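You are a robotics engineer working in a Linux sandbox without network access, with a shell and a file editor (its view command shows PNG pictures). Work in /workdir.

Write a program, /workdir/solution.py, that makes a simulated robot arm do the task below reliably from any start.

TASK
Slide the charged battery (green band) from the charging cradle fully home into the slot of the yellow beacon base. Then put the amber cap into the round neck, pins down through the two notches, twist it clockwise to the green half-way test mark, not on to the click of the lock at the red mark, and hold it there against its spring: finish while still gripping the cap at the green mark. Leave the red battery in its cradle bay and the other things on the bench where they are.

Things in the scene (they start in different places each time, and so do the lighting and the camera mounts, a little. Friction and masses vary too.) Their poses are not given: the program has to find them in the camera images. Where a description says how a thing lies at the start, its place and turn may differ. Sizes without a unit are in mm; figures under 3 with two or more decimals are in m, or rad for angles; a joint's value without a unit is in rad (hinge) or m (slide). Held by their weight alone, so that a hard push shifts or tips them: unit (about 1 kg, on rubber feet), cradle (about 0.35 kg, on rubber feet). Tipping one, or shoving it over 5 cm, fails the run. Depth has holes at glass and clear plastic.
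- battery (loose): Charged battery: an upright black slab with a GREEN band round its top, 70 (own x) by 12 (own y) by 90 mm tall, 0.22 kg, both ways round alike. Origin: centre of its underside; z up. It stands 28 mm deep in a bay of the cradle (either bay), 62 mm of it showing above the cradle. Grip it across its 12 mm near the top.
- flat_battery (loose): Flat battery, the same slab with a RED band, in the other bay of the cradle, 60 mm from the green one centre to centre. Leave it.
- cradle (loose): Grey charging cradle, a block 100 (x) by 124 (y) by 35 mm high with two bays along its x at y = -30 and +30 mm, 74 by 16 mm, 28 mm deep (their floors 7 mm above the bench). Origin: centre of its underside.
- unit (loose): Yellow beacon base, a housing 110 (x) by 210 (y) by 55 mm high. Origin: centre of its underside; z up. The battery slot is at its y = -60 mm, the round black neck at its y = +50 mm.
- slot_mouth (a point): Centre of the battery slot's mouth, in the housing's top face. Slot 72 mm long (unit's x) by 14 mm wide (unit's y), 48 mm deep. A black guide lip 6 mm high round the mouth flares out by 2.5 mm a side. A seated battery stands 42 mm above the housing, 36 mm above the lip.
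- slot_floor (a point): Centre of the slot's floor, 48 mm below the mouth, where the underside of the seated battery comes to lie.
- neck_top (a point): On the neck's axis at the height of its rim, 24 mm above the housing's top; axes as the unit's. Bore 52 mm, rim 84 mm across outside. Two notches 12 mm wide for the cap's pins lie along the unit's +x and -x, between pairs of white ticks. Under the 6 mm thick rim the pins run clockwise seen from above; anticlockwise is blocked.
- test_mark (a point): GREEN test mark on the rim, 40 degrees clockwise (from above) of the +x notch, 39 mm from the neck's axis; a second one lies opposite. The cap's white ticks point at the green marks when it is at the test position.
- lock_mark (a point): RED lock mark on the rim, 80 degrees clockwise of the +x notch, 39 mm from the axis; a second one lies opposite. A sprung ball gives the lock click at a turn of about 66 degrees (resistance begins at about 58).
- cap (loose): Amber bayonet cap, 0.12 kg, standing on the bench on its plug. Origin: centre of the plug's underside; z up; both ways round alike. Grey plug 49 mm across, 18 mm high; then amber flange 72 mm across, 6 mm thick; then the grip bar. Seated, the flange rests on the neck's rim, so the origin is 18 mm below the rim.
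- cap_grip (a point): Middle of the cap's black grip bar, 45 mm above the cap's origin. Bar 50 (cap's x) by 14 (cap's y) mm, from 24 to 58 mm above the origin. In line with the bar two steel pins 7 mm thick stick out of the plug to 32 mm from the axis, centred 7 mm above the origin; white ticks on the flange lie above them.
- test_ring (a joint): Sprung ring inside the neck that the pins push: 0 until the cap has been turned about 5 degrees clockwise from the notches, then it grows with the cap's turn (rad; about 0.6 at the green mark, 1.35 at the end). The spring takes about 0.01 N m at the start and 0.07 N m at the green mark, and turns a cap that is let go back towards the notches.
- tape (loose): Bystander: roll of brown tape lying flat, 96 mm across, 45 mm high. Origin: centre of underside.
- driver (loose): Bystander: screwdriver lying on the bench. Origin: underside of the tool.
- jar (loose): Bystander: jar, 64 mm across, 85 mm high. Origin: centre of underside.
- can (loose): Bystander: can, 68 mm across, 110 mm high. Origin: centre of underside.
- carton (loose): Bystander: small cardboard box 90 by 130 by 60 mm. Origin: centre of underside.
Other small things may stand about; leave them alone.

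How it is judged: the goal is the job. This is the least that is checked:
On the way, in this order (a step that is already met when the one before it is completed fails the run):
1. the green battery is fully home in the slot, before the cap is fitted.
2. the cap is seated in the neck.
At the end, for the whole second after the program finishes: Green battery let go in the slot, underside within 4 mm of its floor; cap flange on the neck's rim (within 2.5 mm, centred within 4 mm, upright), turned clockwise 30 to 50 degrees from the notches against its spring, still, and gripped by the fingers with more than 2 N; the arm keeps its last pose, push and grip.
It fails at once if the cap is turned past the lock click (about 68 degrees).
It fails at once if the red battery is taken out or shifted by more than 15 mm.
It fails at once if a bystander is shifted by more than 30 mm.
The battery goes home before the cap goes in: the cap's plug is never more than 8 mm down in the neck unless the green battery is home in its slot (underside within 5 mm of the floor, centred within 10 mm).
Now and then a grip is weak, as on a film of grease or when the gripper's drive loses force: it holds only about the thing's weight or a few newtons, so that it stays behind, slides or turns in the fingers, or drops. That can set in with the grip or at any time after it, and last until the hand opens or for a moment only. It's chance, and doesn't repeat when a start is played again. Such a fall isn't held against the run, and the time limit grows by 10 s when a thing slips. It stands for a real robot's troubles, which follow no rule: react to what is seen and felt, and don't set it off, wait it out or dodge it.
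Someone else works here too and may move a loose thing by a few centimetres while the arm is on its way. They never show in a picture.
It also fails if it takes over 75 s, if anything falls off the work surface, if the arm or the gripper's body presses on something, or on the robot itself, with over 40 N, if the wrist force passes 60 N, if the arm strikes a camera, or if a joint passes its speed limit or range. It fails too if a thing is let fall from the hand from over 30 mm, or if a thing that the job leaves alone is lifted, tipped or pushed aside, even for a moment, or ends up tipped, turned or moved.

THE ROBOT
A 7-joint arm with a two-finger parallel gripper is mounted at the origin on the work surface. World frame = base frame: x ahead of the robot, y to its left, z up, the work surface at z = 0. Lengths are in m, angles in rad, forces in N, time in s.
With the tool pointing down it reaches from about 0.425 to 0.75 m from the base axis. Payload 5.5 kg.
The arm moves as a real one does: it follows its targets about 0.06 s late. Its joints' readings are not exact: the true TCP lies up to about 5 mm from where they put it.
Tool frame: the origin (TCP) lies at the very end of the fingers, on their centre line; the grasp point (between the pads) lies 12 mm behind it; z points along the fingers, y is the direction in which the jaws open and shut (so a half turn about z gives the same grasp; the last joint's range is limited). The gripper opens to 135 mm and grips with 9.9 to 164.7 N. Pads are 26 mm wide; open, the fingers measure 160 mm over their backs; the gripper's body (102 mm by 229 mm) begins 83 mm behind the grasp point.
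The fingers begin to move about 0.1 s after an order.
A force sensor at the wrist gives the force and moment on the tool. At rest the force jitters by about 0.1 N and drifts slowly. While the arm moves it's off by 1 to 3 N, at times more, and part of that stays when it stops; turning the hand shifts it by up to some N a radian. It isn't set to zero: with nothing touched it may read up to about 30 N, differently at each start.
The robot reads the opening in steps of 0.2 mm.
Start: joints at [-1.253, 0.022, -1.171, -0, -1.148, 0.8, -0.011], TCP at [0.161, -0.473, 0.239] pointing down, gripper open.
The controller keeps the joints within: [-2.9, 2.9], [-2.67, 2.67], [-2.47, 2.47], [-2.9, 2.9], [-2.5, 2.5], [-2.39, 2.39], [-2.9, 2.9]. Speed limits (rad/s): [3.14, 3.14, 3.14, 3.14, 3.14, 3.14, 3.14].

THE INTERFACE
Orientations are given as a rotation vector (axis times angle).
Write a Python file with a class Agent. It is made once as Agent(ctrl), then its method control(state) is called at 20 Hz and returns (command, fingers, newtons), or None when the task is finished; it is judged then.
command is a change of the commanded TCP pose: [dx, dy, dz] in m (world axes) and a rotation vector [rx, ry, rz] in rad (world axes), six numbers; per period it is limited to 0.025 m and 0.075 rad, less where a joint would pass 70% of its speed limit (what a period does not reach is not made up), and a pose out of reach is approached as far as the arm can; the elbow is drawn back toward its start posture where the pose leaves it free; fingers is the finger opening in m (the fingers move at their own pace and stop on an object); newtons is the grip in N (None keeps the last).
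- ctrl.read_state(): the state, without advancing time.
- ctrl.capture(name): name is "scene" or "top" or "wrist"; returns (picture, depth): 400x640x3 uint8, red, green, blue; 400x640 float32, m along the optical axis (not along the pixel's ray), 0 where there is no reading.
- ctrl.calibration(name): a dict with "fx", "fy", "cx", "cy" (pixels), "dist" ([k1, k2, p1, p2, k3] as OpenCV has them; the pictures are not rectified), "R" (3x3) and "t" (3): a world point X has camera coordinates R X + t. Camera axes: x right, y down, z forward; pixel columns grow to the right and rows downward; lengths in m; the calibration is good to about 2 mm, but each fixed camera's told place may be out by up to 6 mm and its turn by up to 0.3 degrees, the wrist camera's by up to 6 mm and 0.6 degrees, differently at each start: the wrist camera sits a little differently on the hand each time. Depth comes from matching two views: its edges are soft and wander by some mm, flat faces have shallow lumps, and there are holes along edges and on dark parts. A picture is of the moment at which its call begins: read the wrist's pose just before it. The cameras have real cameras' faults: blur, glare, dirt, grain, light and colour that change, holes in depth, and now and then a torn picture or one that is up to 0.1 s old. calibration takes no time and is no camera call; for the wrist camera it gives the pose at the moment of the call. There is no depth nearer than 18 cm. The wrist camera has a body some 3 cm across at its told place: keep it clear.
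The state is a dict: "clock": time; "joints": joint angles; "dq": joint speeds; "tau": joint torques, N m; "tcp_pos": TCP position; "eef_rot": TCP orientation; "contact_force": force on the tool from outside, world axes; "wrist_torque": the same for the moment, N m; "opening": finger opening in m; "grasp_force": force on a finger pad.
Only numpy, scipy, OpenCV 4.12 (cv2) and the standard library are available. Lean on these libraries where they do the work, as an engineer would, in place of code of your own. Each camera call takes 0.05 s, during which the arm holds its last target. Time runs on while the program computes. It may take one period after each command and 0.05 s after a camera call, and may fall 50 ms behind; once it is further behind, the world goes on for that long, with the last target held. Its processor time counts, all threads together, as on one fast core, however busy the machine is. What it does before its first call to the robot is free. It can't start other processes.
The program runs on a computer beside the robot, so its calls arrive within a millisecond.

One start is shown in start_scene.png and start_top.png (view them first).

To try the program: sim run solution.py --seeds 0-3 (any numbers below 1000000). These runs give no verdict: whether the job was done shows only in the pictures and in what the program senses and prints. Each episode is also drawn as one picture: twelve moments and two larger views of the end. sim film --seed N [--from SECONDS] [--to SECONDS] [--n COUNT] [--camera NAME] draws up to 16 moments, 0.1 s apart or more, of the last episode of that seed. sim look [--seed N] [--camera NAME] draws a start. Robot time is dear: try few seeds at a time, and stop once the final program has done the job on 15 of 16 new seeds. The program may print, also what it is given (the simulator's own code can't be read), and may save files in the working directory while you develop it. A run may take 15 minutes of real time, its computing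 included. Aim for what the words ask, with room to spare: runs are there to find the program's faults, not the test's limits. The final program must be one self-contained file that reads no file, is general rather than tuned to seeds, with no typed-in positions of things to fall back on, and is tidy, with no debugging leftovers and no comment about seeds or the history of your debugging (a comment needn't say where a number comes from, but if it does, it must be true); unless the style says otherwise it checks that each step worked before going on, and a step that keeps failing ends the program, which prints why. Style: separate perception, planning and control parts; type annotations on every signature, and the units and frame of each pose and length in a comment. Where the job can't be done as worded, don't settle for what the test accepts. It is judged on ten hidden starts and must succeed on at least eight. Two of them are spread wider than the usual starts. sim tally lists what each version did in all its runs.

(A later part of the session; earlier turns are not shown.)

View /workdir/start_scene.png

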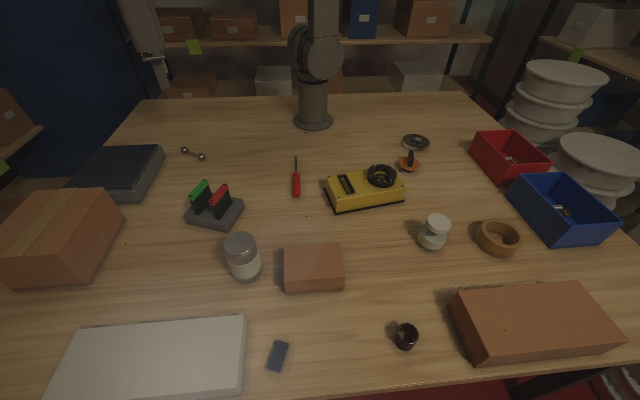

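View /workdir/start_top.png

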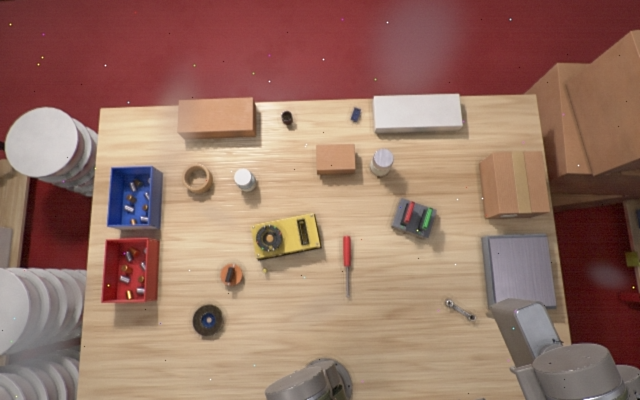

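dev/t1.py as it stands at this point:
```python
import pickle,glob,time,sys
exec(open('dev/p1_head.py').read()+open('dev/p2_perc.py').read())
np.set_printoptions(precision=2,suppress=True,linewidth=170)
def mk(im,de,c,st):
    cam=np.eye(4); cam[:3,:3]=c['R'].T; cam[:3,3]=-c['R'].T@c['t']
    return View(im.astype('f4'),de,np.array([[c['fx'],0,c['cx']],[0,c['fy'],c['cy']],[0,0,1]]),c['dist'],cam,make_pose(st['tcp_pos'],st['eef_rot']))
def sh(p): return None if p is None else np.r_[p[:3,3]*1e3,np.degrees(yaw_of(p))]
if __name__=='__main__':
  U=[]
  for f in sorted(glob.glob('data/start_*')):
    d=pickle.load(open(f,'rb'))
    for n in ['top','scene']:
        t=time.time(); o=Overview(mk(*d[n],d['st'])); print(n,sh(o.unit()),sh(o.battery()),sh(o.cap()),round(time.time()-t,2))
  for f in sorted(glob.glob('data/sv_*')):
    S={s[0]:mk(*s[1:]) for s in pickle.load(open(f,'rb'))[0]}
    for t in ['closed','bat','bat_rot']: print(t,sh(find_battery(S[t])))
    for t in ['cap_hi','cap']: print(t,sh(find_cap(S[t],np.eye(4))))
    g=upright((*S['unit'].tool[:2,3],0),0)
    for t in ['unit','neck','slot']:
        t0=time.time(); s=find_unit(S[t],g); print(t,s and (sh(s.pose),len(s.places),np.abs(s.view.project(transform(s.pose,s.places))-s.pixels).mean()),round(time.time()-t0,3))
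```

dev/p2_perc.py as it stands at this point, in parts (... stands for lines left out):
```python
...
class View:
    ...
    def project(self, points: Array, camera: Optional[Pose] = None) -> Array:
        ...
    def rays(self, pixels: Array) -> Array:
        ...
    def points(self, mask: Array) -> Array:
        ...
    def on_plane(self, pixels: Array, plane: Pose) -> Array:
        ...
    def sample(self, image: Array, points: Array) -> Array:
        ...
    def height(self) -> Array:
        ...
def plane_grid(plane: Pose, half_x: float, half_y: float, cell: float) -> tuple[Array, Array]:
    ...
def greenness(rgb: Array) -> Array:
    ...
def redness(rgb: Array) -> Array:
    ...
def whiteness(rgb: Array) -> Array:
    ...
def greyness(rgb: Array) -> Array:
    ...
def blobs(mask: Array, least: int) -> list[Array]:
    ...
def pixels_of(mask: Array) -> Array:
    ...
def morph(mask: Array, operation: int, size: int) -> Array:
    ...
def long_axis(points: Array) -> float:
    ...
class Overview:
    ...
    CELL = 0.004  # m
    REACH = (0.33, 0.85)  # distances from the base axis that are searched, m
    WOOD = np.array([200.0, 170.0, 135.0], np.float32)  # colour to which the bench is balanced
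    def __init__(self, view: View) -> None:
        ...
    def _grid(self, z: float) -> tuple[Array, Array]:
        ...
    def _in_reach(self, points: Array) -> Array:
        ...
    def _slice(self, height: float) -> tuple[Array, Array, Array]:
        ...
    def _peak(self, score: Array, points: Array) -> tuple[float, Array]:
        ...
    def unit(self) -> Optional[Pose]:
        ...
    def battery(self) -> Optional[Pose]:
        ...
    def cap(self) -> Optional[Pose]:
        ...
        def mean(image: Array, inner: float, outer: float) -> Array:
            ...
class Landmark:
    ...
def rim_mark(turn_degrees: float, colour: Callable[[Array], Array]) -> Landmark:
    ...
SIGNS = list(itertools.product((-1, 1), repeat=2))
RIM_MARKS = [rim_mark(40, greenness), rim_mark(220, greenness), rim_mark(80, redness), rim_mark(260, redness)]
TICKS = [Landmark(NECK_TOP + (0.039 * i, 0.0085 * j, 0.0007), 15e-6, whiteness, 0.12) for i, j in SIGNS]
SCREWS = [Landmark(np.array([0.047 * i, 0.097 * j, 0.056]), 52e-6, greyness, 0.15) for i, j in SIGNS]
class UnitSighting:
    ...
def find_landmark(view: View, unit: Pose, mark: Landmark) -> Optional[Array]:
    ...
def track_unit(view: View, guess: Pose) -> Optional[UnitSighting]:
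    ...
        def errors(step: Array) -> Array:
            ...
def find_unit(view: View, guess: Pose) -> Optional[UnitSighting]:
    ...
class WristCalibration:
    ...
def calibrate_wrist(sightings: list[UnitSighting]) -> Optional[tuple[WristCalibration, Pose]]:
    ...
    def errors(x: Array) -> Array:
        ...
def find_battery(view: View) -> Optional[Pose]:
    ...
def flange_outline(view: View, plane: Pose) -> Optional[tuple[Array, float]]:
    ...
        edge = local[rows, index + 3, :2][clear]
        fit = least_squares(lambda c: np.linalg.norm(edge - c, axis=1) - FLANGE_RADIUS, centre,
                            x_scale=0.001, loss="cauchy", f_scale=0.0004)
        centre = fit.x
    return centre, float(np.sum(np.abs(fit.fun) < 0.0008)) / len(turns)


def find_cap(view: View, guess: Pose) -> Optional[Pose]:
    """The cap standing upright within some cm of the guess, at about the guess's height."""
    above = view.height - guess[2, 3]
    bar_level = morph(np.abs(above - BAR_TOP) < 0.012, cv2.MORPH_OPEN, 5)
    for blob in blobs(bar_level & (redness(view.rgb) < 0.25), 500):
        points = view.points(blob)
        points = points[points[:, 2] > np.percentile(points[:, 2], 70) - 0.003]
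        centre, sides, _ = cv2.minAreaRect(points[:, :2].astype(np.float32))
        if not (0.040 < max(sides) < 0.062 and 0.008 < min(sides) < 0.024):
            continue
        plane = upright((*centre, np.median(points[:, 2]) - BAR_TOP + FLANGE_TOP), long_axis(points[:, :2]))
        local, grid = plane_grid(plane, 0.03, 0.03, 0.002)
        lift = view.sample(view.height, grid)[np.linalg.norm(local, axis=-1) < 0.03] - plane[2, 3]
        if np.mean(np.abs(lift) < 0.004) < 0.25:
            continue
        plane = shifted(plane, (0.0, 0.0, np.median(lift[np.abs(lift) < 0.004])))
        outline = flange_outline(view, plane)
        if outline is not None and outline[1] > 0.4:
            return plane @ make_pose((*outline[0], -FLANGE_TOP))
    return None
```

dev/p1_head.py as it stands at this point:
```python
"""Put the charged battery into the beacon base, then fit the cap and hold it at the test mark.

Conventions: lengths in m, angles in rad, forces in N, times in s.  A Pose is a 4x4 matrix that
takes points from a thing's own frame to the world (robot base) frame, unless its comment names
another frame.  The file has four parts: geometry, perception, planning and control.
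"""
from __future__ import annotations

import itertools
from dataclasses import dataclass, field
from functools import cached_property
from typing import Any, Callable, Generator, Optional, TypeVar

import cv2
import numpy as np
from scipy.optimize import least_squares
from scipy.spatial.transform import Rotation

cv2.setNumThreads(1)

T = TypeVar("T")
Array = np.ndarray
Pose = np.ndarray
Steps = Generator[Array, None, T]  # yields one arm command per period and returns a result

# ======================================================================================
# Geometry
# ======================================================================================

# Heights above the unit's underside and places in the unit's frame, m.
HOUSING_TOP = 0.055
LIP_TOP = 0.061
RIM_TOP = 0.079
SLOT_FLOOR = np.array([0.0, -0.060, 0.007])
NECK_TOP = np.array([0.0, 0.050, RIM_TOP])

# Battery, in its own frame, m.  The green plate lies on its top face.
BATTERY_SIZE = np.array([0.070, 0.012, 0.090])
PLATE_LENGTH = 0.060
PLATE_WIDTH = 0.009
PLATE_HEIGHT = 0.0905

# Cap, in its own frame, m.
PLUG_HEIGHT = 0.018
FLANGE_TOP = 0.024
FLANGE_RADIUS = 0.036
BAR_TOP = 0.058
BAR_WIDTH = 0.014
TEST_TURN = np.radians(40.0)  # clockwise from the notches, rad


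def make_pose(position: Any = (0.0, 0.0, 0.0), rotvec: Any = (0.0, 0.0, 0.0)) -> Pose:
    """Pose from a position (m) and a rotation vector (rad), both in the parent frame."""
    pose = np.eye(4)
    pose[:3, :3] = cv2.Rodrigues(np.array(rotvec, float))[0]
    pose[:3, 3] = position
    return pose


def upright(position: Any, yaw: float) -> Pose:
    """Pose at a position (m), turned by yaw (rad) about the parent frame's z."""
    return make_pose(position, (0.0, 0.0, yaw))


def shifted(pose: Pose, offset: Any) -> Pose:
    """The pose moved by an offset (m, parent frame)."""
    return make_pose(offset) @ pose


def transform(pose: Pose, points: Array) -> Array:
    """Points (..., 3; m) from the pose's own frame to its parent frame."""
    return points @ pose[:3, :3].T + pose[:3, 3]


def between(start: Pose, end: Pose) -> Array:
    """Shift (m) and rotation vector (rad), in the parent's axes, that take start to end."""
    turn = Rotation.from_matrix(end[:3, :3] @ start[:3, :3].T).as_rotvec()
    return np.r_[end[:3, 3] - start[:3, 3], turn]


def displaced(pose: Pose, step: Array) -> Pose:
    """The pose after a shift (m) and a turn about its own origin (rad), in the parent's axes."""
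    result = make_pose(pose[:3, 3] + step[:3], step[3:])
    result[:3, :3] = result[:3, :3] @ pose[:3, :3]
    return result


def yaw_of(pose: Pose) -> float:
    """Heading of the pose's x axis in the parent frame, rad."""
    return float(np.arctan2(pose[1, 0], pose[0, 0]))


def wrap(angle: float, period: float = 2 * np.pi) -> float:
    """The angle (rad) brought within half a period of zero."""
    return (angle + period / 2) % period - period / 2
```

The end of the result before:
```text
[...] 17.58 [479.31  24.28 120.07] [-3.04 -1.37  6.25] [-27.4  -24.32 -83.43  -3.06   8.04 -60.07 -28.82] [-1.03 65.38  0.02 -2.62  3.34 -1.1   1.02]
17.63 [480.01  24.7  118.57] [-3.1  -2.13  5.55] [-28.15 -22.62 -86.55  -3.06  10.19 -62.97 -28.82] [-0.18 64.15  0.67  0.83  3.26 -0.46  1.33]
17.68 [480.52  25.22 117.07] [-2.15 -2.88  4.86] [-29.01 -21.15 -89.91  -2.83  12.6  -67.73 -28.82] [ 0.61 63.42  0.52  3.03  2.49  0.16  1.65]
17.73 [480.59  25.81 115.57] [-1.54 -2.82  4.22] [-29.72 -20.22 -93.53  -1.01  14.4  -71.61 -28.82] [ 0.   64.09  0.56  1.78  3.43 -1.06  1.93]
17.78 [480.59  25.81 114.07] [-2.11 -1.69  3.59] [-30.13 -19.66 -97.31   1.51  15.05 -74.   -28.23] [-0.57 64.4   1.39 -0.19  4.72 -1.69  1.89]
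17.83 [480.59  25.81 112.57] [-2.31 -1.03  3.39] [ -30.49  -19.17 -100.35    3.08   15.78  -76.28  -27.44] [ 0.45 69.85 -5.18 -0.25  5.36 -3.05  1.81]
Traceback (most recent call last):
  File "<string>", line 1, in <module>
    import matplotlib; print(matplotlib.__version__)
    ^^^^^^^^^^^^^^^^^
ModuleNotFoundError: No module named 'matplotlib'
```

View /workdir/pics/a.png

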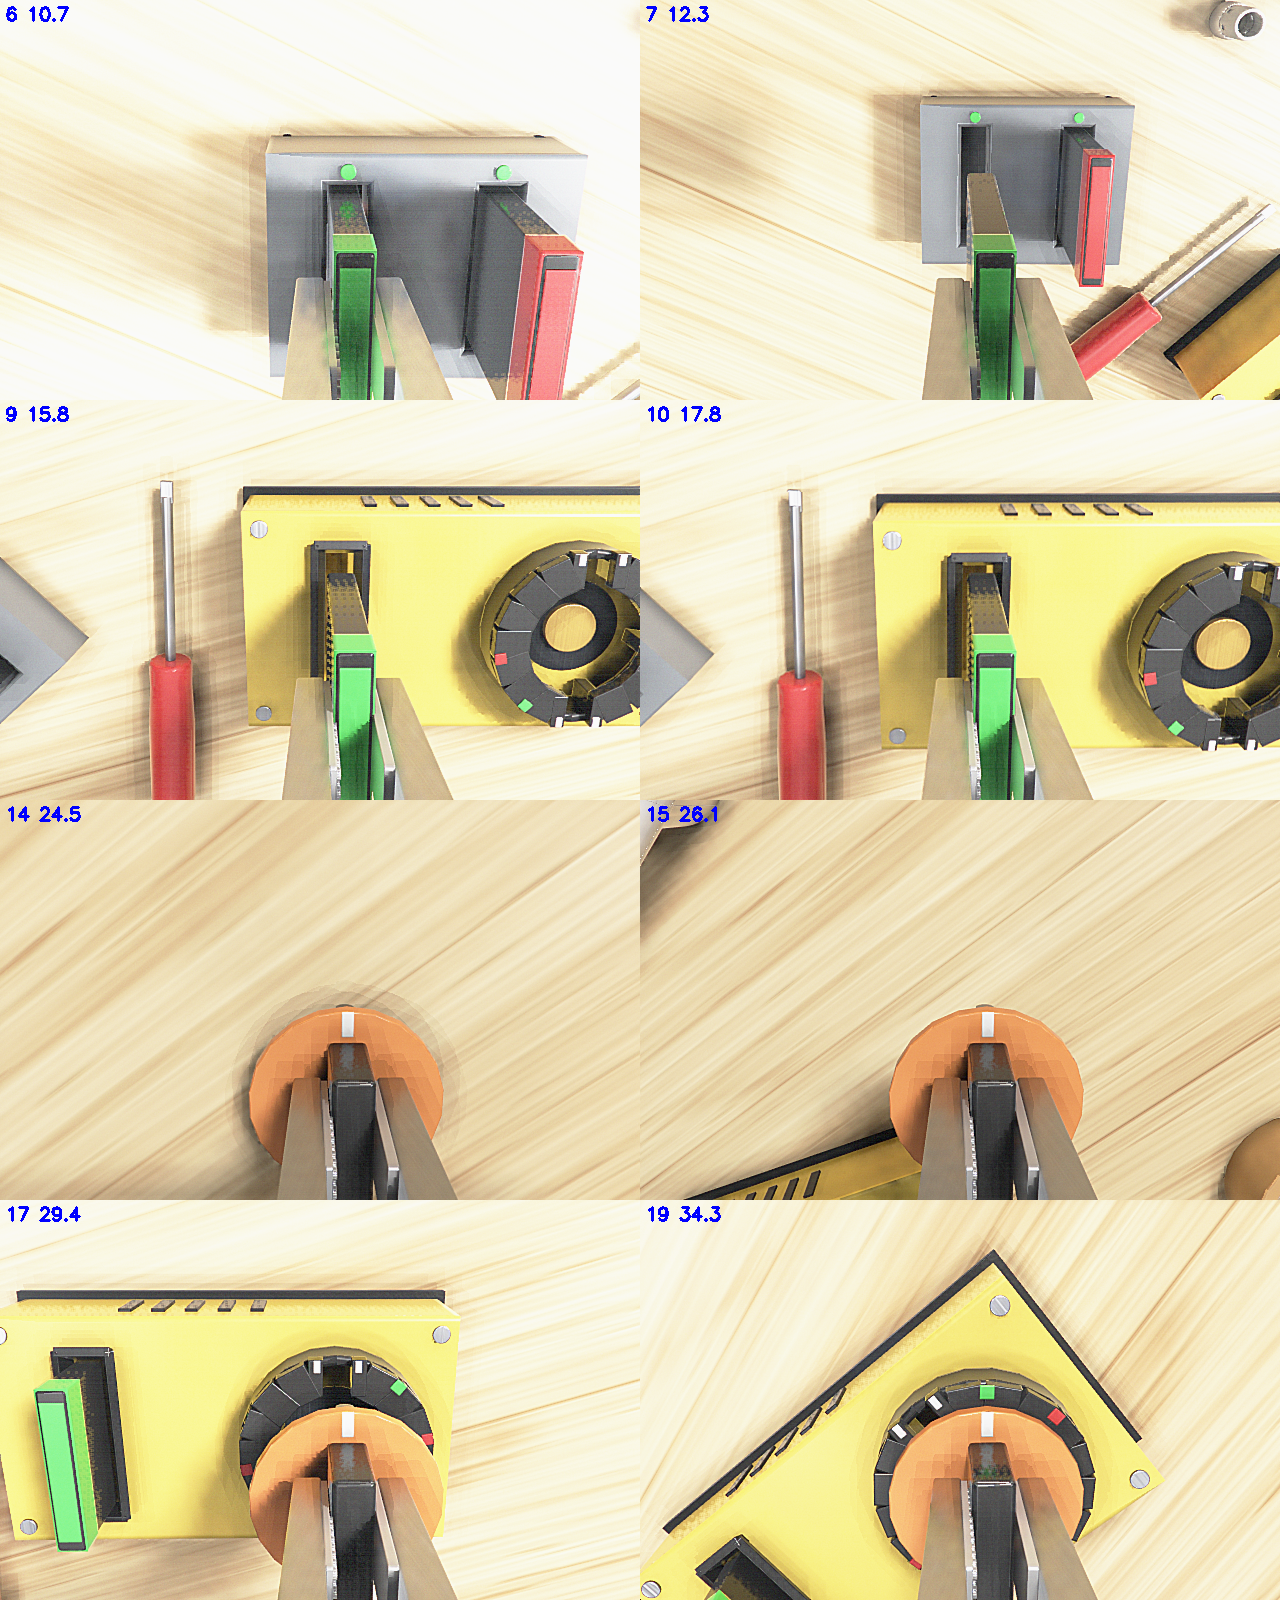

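```bash
cd /workdir; cat > dev/p3_id.py <<'E'
src=open('/workdir/dev/p3_v0.py').read(); exec(src)
def step(s,target,K=0.,al=.5):
    move=between(s.ref,target); err=between(s.pose,s.ref)-1.3*s.last
    s.ref=target; s.last=move
    d=al*(K*np.clip(err,-.003,.003)-s.off); s.off=s.off+d
    yield move+d
Arm.step=step; Arm.off=np.zeros(6)
def job(a):
    rng=np.random.default_rng(1)
    for P in [(0.5,.13),(.66,-.05)]:
      base=tool_over(upright((*P,0),0.1),(0,0,.2))
      for rep in range(3):
        th=rng.uniform(0,6.28) if rep else 0
        for K,al in [(0,.5),(1,.5),(2,.25)]:
            yield from a.move(shifted(base,(.05*np.cos(th),.05*np.sin(th),.03)))
            yield from a.wait(.15)
            yield from a.move(base); E=[]
            for i in range(36):
                yield from a.step(shifted(a.ref,(0,0,-.00075*(i>=10))),K,al); E.append(between(a.ref,a.pose)*1e3)
            E=np.array(E); print(P,rep,K,al,np.round(np.linalg.norm(E[3::3,:2],axis=1),1),np.round(E[9::9,2],1),np.round(np.linalg.norm(E[-1,3:]),1))
E
cat dev/p1_head.py dev/p2_perc.py dev/p3_id.py > dev/run1.py; sim run dev/run1.py --seeds 0-1 | cut -c1-170
```

```text
seed 0: ran (60.25 s)
  peaks (forces smoothed over 0.04 s; joint_speed as a share of its limit): {'wrist_N': 2.83, 'joint_speed': 0.3}
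  printed:
    (0.5, 0.13) 0 0 0.5 [0.8 0.4 0.2 0.2 0.3 0.5 0.7 1.  1.3 1.2 0.5] [0.6 1.2 1.1] 0.7
    (0.5, 0.13) 0 1 0.5 [0.2 0.2 0.2 0.4 0.6 0.8 0.9 1.1 0.6 0.7 0.6] [0.2 1.  1.2] 1.4
    (0.5, 0.13) 0 2 0.25 [1.3 1.4 1.4 1.3 0.3 0.7 0.9 1.  0.8 0.7 0.8] [0.2 0.2 0.2] 1.3
    (0.5, 0.13) 1 0 0.5 [1.9 1.4 1.3 0.6 1.6 1.  0.4 0.6 0.6 0.7 0.7] [0.5 2.6 0.3] 1.9
    (0.5, 0.13) 1 1 0.5 [0.7 0.7 0.7 1.1 1.  0.7 0.7 0.8 0.8 0.3 0.1] [0.5 0.9 1. ] 0.7
    (0.5, 0.13) 1 2 0.25 [0.6 0.6 1.2 1.6 1.2 0.7 0.6 0.8 0.7 0.7 0.6] [0.6 0.5 0.9] 1.0
    (0.5, 0.13) 2 0 0.5 [1.2 0.4 0.2 0.3 0.4 0.6 1.  1.2 1.5 1.  0.7] [0.6 1.2 1. ] 1.1
    (0.5, 0.13) 2 1 0.5 [0.4 0.3 0.3 0.5 0.3 0.6 0.8 1.  0.3 0.4 0.3] [0.3 1.1 0.8] 0.2
    (0.5, 0.13) 2 2 0.25 [1.1 1.  1.  0.9 0.3 0.7 0.9 1.  0.8 0.8 0.8] [0.3 0.3 0.4] 2.3
    (0.66, -0.05) 0 0 0.5 [1.  0.5 0.3 0.2 0.1 0.1 0.1 0.1 0.1 0.1 0.1] [0.5 1.3 1.3] 1.5
    (0.66, -0.05) 0 1 0.5 [0.9 0.5 0.4 0.7 0.2 0.2 0.6 0.6 0.6 0.6 0.6] [0.2 0.7 1.1] 0.7
    (0.66, -0.05) 0 2 0.25 [0.4 0.7 0.5 0.4 1.5 0.7 0.2 0.3 0.2 0.7 0.8] [ 0.5 -0.1  0.4] 2.3
    (0.66, -0.05) 1 0 0.5 [0.9 0.3 0.7 0.9 0.9 0.9 0.9 0.9 0.2 0.2 0.2] [0.6 1.3 1.3] 1.4
    (0.66, -0.05) 1 1 0.5 [0.3 0.2 0.3 0.5 0.1 0.  0.2 0.3 0.2 0.1 0.1] [0.5 0.8 1.1] 1.2
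    (0.66, -0.05) 1 2 0.25 [1.2 1.1 1.1 1.1 0.8 0.3 0.2 0.3 0.3 0.2 0.6] [ 0.9  0.2 -0.4] 1.3
    (0.66, -0.05) 2 0 0.5 [2.  0.8 0.2 0.2 0.2 0.2 0.2 0.2 0.2 0.2 0.2] [0.5 1.2 1.3] 1.7
    (0.66, -0.05) 2 1 0.5 [0.6 0.4 0.5 1.  0.5 0.5 0.4 0.4 0.4 0.4 0.5] [0.2 0.7 1.1] 0.9
    (0.66, -0.05) 2 2 0.25 [0.4 0.5 1.2 1.3 1.6 0.7 0.2 0.4 0.8 0.9 0.9] [0.5 0.2 0.3] 1.7
seed 1: ran (60.25 s)
  peaks (forces smoothed over 0.04 s; joint_speed as a share of its limit): {'wrist_N': 2.84, 'joint_speed': 0.3}
  printed:
    (0.5, 0.13) 0 0 0.5 [0.8 0.4 0.2 0.2 0.3 0.5 0.7 1.  1.3 1.2 0.5] [0.6 1.2 1.1] 0.7
    (0.5, 0.13) 0 1 0.5 [0.2 0.2 0.2 0.4 0.6 0.8 0.9 1.1 0.6 0.7 0.6] [0.2 1.  1.2] 1.4
    (0.5, 0.13) 0 2 0.25 [1.4 1.4 1.4 1.3 0.3 0.8 0.9 1.  0.8 0.8 0.8] [0.2 0.2 0.2] 1.3
    (0.5, 0.13) 1 0 0.5 [1.9 1.4 1.3 0.6 1.6 1.1 0.7 0.6 0.6 0.6 0.7] [0.5 2.6 0.3] 1.9
    (0.5, 0.13) 1 1 0.5 [0.6 0.6 0.6 1.1 0.9 0.6 0.7 0.8 0.8 0.5 0.2] [0.5 0.9 1. ] 0.7
    (0.5, 0.13) 1 2 0.25 [0.6 0.6 0.6 1.6 1.2 0.7 0.6 0.8 0.9 0.7 0.6] [0.6 0.5 0.9] 1.0
    (0.5, 0.13) 2 0 0.5 [1.2 0.4 0.2 0.3 0.4 0.6 0.8 1.2 1.5 1.  0.7] [0.6 1.2 1. ] 1.1
    (0.5, 0.13) 2 1 0.5 [0.4 0.4 0.3 0.5 0.3 0.6 0.8 1.  0.3 0.4 0.3] [0.3 1.1 0.8] 0.7
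    (0.5, 0.13) 2 2 0.25 [1.  1.  1.  0.8 0.3 0.3 0.9 1.  0.8 0.8 0.8] [0.3 0.3 0.4] 2.3
    (0.66, -0.05) 0 0 0.5 [0.9 0.5 0.3 0.3 0.2 0.2 0.2 0.3 0.2 0.2 0.2] [0.5 1.3 1.3] 1.4
    (0.66, -0.05) 0 1 0.5 [0.7 0.3 0.3 0.7 0.  0.1 0.  0.1 0.2 0.  0.3] [0.2 0.7 1.1] 0.4
    (0.66, -0.05) 0 2 0.25 [0.4 0.2 0.2 0.3 1.5 1.  0.8 0.8 0.8 0.8 0.8] [ 0.5 -0.1  0.5] 2.1
    (0.66, -0.05) 1 0 0.5 [1.6 0.7 0.2 0.2 0.1 0.2 0.2 0.2 0.2 0.2 0.2] [0.5 1.3 1.3] 1.4
    (0.66, -0.05) 1 1 0.5 [0.3 0.2 0.3 0.5 0.1 0.3 0.7 0.7 0.7 0.7 0.7] [0.5 0.8 1.2] 1.3
    (0.66, -0.05) 1 2 0.25 [1.3 0.6 0.4 0.4 0.3 0.6 0.6 0.5 0.5 0.5 0.4] [ 0.9  0.2 -0.4] 1.1
    (0.66, -0.05) 2 0 0.5 [3.  1.8 1.1 0.9 0.9 0.4 0.1 0.1 0.1 0.1 0.1] [0.5 1.3 1.3] 1.4
    (0.66, -0.05) 2 1 0.5 [0.4 0.2 0.4 0.9 0.3 0.3 0.2 0.2 0.3 0.3 0.4] [0.2 0.7 1. ] 0.7
    (0.66, -0.05) 2 2 0.25 [0.4 0.5 0.5 0.6 1.3 0.9 0.6 0.7 0.7 0.6 0.6] [0.5 0.4 0.3] 1.6
seed 0 drawn, picture: /workdir/pics/film_16_0.png
seed 1 drawn, picture: /workdir/pics/film_16_1.png
2 run
```

```bash
cd /workdir; cat > dev/v7.py <<'E'
import sys; sys.path.insert(0,'dev')
from t1 import *
rows=[]
for f in ['data/run_223798774.pkl','data/run_223798850.pkl']:
    S,log,mount,ds=pickle.load(open(f,'rb')); r=[];r2=[]
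    for i in [7,9,15,17]:
        v=mk(*S[i][1:]); v.camera=np.linalg.inv(v.tool)@v.camera@mount; v.depth=v.depth*ds
        z=np.zeros((400,640)); z[v.depth>0]=v.points(v.depth>0)[:,2]
        c=-.027 if i<10 else .008
        d=cv2.applyColorMap(np.clip((z-c)/.02*255+128,0,255).astype('u1'),cv2.COLORMAP_TURBO)*(v.depth>0)[...,None]
        r.append(d[160:,240:460]); r2.append(S[i][1][160:,240:460,::-1])
    rows+=[np.hstack(r2),np.hstack(r)]
cv2.imwrite('pics/a.png',cv2.resize(np.vstack(rows),None,fx=1.5,fy=1.5))
E
python3 dev/v7.py
```

View /workdir/pics/a.png

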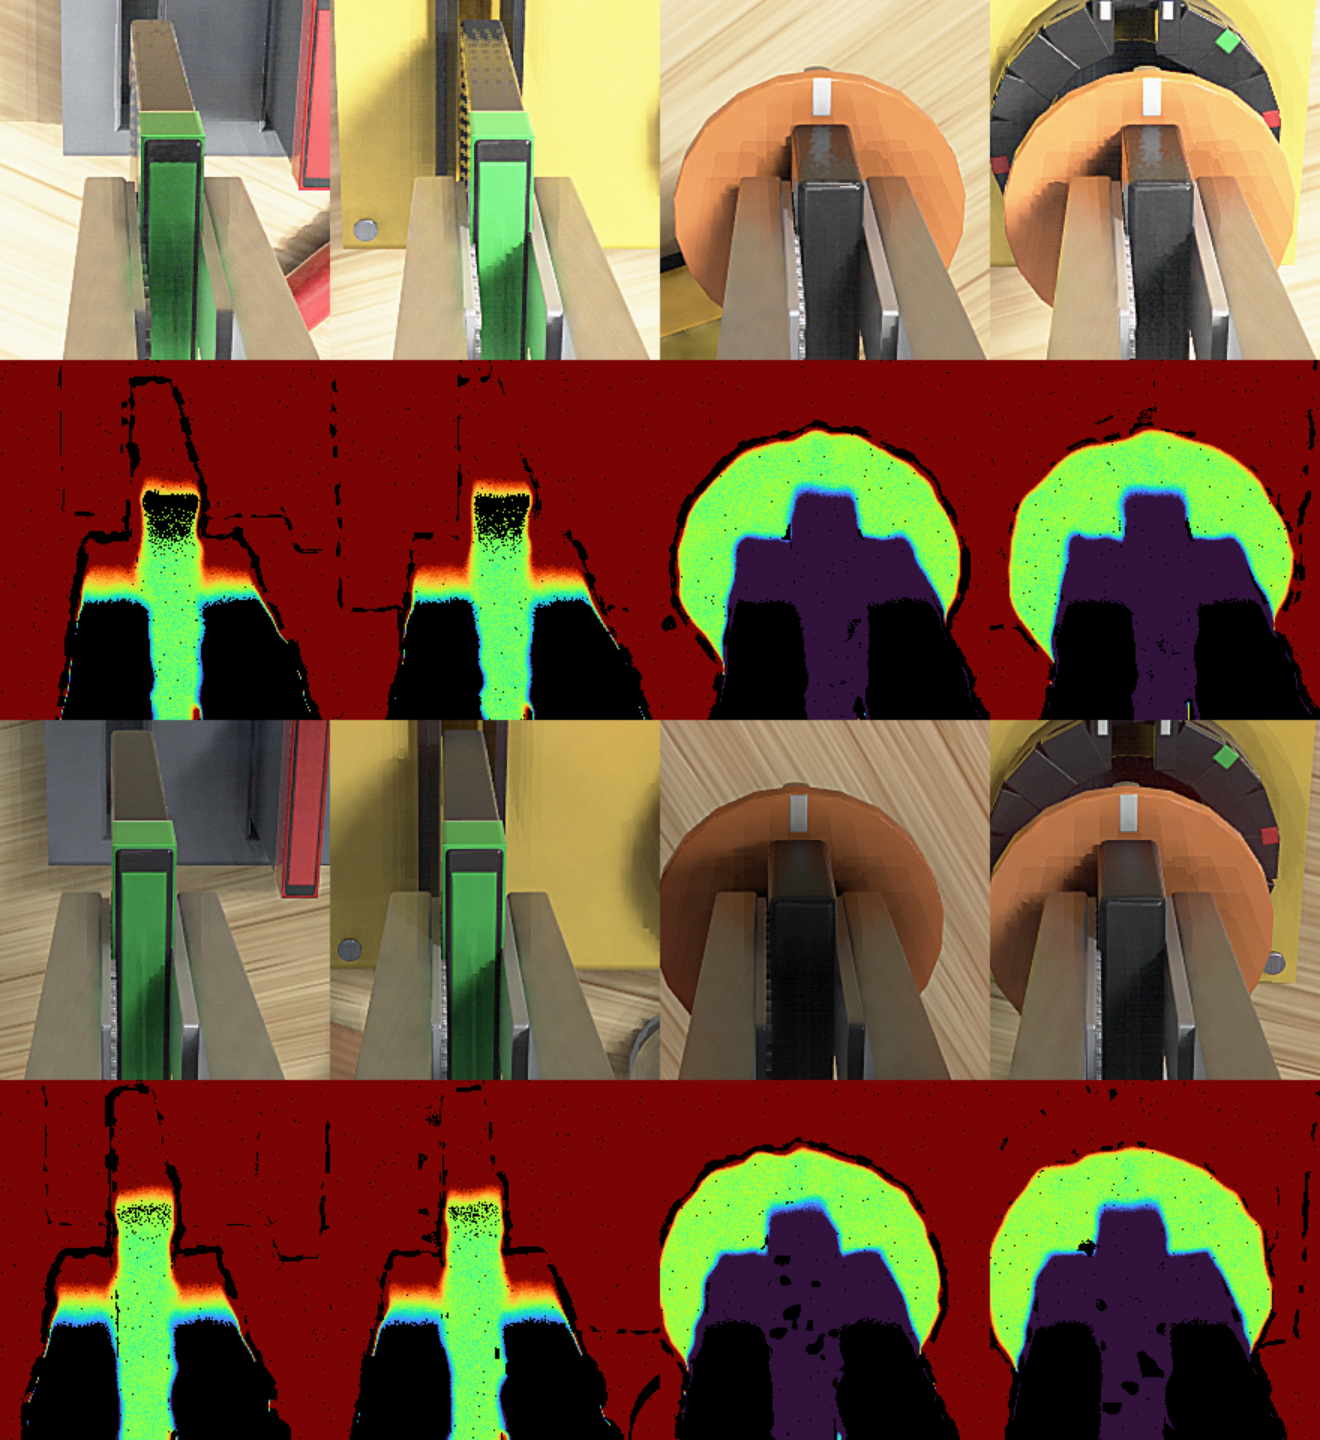

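```bash
cd /workdir; python3 - <<'E'
s=open('dev/p2_perc.py').read()
i=s.index('def find_cap(')
s=s[:i]+'''def fit_plane(points: Array, towards: Array) -> Pose:
    """The plane on which most of the points (n, 3; m) lie, its z on the side of a direction."""
    keep = np.ones(len(points), bool)
    for _ in range(6):
        centre = points[keep].mean(axis=0)
        axes = np.linalg.eigh(np.cov(points[keep].T))[1]
        off = np.abs((points - centre) @ axes[:, 0])
        keep = off < max(0.001, 2 * np.median(off))
    return frame(centre, axes[:, 2], axes[:, 0] * np.sign(axes[:, 0] @ towards))


def amber_pixels(view: View) -> Array:
    """Pixels that have the flange's colour and lie on a smooth surface."""
    rgb = cv2.GaussianBlur(view.rgb, (0, 0), 1.0)
    red = redness(rgb)
    depth = cv2.medianBlur(view.depth, 5)
    smooth = cv2.morphologyEx(depth, cv2.MORPH_GRADIENT, np.ones((5, 5))) < 0.006
    return (red > 0.17) & (rgb[..., 1] > 1.15 * rgb[..., 2]) & smooth & (depth > 0)


def find_cap(view: View) -> Optional[Pose]:
    """The cap with the top of its flange in view, upright or tilted."""
    amber = amber_pixels(view) & (view.height > 0.012)
    candidates, everything = view.points(amber), view.points(view.height > 0.012)
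    for blob in blobs(amber, 400):
        part = view.points(blob)
        if np.ptp(part, axis=0).max() > 2.3 * FLANGE_RADIUS:
            continue
        plane = fit_plane(part, view.camera[:3, 3] - part[0])
        local = transform(np.linalg.inv(plane), candidates)
        flat = local[(np.abs(local[:, 2]) < 0.002) & (np.linalg.norm(local, axis=1) < 0.062)]
        centre, radius = cv2.minEnclosingCircle(flat[:, :2].astype(np.float32))
        if not 0.026 < radius < 0.042:
            continue
        centre = transform(plane, np.r_[centre, 0.0])
        plane = fit_plane(transform(plane, flat), plane[:3, 2])
        if plane[2, 2] > np.cos(LEVEL):
            plane = make_pose(centre)
        plane[:3, 3] = centre
        outline = flange_outline(view, plane)
        if outline is None or outline[1] < 0.4:
            continue
        cap = plane @ make_pose((*outline[0], -FLANGE_TOP))
        local = transform(np.linalg.inv(cap), everything)
        bar = local[(np.abs(local[:, 2] - BAR_TOP) < 0.003) & (np.linalg.norm(local[:, :2], axis=1) < 0.032)]
        if len(bar) > 150:
            return cap @ upright((0, 0, 0), long_axis(bar[:, :2]))
    return None


def face_in_hand(points: Array) -> Optional[Pose]:
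    """The plane of a held thing's top face from points on it (tool frame, m).

    The pads leave it free only to slide and to pitch.  The plane's origin lies nearest the
    grasp point and its z points up the hand.
    """
    if len(points) < 200:
        return None
    points = points[:: 1 + len(points) // 1500].astype(np.float32)
    along_x, along_z, x, z = cv2.fitLine(points[:, [0, 2]].copy(), cv2.DIST_WELSCH, 0.001, 1e-5, 1e-3).ravel()
    along = -np.sign(along_x) * np.array([along_x, 0.0, along_z])
    origin = np.array([x, 0.0, z])
    return frame(origin + along * ((GRASP_POINT - origin) @ along), along, np.cross(along, (0.0, 1.0, 0.0)))


def battery_in_hand(view: View) -> Optional[Pose]:
    """Pose in the tool frame of a battery whose top is between the fingers."""
    green = greenness(view.rgb)
    points = transform(np.linalg.inv(view.tool), view.points(morph(green > 0.15, cv2.MORPH_ERODE, 5)))
    points = points[np.all(np.abs(points - GRASP_POINT) < (0.022, 0.003, 0.028), axis=1)]
    top = face_in_hand(points)
    if top is None:
        return None
    local, grid = plane_grid(view.tool @ top, 0.055, 0.002, 0.0002)
    along, profile = local[::-1, 0, 0], np.median(view.sample(green, grid), axis=1)[::-1]
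    plate = np.median(profile[np.abs(along) < 0.008])
    beyond = np.nonzero((along < -0.008) & (profile < plate / 2))[0]  # the black past the plate's near end
    if plate < 0.15 or len(beyond) == 0:
        return None
    return top @ make_pose((along[beyond[0]] + PLATE_LENGTH / 2, 0.0, -PLATE_HEIGHT))


def cap_in_hand(view: View) -> Optional[Pose]:
    """Pose in the tool frame of a cap whose bar is between the fingers."""
    points = transform(np.linalg.inv(view.tool), view.points(amber_pixels(view)))
    points = points[(np.hypot(points[:, 0], points[:, 1]) < 0.033) & (np.abs(points[:, 2] - 0.014) < 0.025)]
    top = face_in_hand(points)
    outline = None if top is None else flange_outline(view, view.tool @ top)
    if outline is None or outline[1] < 0.3:
        return None
    return top @ make_pose((*outline[0], -FLANGE_TOP))


class Eyes:
    """The cameras, with the wrist camera's corrections applied."""

    def __init__(self, ctrl: Any) -> None:
        self.ctrl = ctrl
        self.calibration = WristCalibration()

    def view(self, name: str = "wrist") -> View:
        """Take a picture."""
        state, told = self.ctrl.read_state(), self.ctrl.calibration(name)
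        rgb, depth = self.ctrl.capture(name)
        camera = np.eye(4)
        camera[:3, :3], camera[:3, 3] = told["R"].T, -told["R"].T @ told["t"]
        if name == "wrist":
            camera, depth = camera @ self.calibration.mount, depth * self.calibration.depth_scale
        matrix = np.array([[told["fx"], 0, told["cx"]], [0, told["fy"], told["cy"]], [0, 0, 1]], float)
        return View(rgb.astype(np.float32), depth, matrix, np.asarray(told["dist"], float), camera,
                    make_pose(state["tcp_pos"], state["eef_rot"]))

    def find(self, finder: Callable[[View], Optional[T]], tries: int = 2) -> Optional[T]:
        """What the finder makes of a wrist picture; a failure is tried again, as a picture may be bad."""
        for _ in range(tries):
            result = finder(self.view())
            if result is not None:
                return result
        return None

    def overview(self, finder: Callable[[Overview], Optional[Pose]]) -> Optional[Pose]:
        """A rough pose from the fixed cameras."""
        for name in ("top", "top", "scene"):
            pose = finder(Overview(self.view(name)))
            if pose is not None:
                return pose
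        return None


'''
open('dev/p2_perc.py','w').write(s)
s=open('dev/p1_head.py').read()
s=s.replace('''

def make_pose(''','''
GRASP_POINT = np.array([0.0, 0.0, -0.012])  # tool frame, m
LEVEL = np.radians(3.0)  # a resting thing that seems tilted by less than this is upright, rad


def make_pose(''',1)
s=s.replace('''def shifted(''','''def frame(origin: Array, x: Array, z: Array) -> Pose:
    """Pose at an origin (m) with the given z direction and its x as near as can be to x."""
    z = z / np.linalg.norm(z)
    y = np.cross(z, x)
    y = y / np.linalg.norm(y)
    pose = make_pose(origin)
    pose[:3, :3] = np.c_[np.cross(y, z), y, z]
    return pose


def shifted(''',1)
open('dev/p1_head.py','w').write(s)
E
cat > dev/t2.py <<'E'
import sys; sys.path.insert(0,'dev')
from t1 import *
def s6(p): return None if p is None else np.r_[p[:3,3]*1e3,np.degrees(Rotation.from_matrix(p[:3,:3]).as_euler('xyz'))]
def load(f):
    S,log,mount,ds=pickle.load(open(f,'rb')); V=[]
    for s in S:
        v=mk(*s[1:]); v.clock=s[4]['clock']
        if s[0]=='wrist': v.camera=v.camera@mount; v.depth=v.depth*ds
        V.append(v)
    return V
if __name__=='__main__':
  F=make_pose(rotvec=(0,np.pi,0))
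  for f in ['data/run_223798774.pkl','data/run_223798850.pkl']:
    V=load(f)
    for i in range(6,11): t=time.time(); p=battery_in_hand(V[i]); print(i,s6(F@p),round(time.time()-t,3))
    for i in (12,13): t=time.time(); print(i,s6(find_cap(V[i])),round(time.time()-t,3))
    for i in range(14,len(V)): t=time.time(); p=cap_in_hand(V[i]); print(i,s6(F@p),round(time.time()-t,3))
    print([ (battery_in_hand(V[i]) is None,cap_in_hand(V[i]) is None,find_cap(V[i]) is None) for i in (1,2,3,4,5,11)])
  for f in sorted(glob.glob('data/sv_*')):
    S={s[0]:mk(*s[1:]) for s in pickle.load(open(f,'rb'))[0]}
    for t in ['cap_hi','cap']: print(t,s6(find_cap(S[t])))
E
python3 dev/t2.py
```

```text
6 [  2.48   0.   -62.16   0.    -0.52   0.  ] 0.014
7 [  1.82   0.   -62.15   0.    -0.17   0.  ] 0.009
8 [  2.05   0.   -62.16   0.    -0.35   0.  ] 0.009
9 [  1.76   0.   -62.2    0.    -0.12   0.  ] 0.009
10 [  2.22   0.   -62.04   0.    -0.48   0.  ] 0.011
12 [408.59 259.53  -0.92   0.     0.   -36.06] 0.064
13 [409.04 259.94  -1.23   0.     0.   -37.02] 0.065
14 [  2.55   0.59 -31.2    0.    -0.23   0.  ] 0.027
15 [  2.43   0.62 -31.29   0.     0.08   0.  ] 0.03
16 [  2.1    0.63 -31.19   0.     0.56   0.  ] 0.032
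17 [  2.1    0.72 -31.27   0.     0.06   0.  ] 0.031
18 [  2.19   0.72 -31.2    0.     0.1    0.  ] 0.03
19 [  2.16   0.6  -31.2    0.     0.01   0.  ] 0.029
[(True, True, True), (True, True, True), (True, True, True), (True, True, True), (True, True, True), (True, True, True)]
6 [ -0.13   0.   -62.41   0.     0.1    0.  ] 0.009
7 [ -0.15   0.   -62.43   0.     0.12   0.  ] 0.009
8 [  0.05   0.   -62.44   0.     0.11   0.  ] 0.008
9 [ -0.49   0.   -62.41   0.     0.38   0.  ] 0.008
10 [ -0.76   0.   -62.3    0.     0.43   0.  ] 0.008
12 [408.04 342.88  -2.18   0.     0.    60.44] 0.06
13 [408.   343.28  -2.13   0.     0.    58.43] 0.078
14 [  2.02   0.16 -31.63   0.     0.38   0.  ] 0.038
15 [  2.05   0.21 -31.67   0.     0.51   0.  ] 0.035
16 [  2.02   0.23 -31.73   0.     0.62   0.  ] 0.035
17 [  2.04   0.17 -31.64   0.     0.36   0.  ] 0.03
18 [  1.9    0.02 -31.62   0.     0.39   0.  ] 0.026
[(True, True, True), (True, True, True), (True, True, True), (True, True, True), (True, True, True), (True, True, True)]
cap_hi None
cap None
cap_hi [409.42 259.27   1.93   0.     0.   -35.01]
cap [410.67 260.69   1.23   0.     0.   -37.3 ]
cap_hi [409.75 338.24  -3.34   0.     0.    60.44]
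cap [409.86 338.64  -3.15   0.     0.    58.54]
cap_hi [489.37 408.49  -5.78   0.     0.   -78.35]
cap [489.51 408.18  -5.23   0.     0.   -79.66]
```

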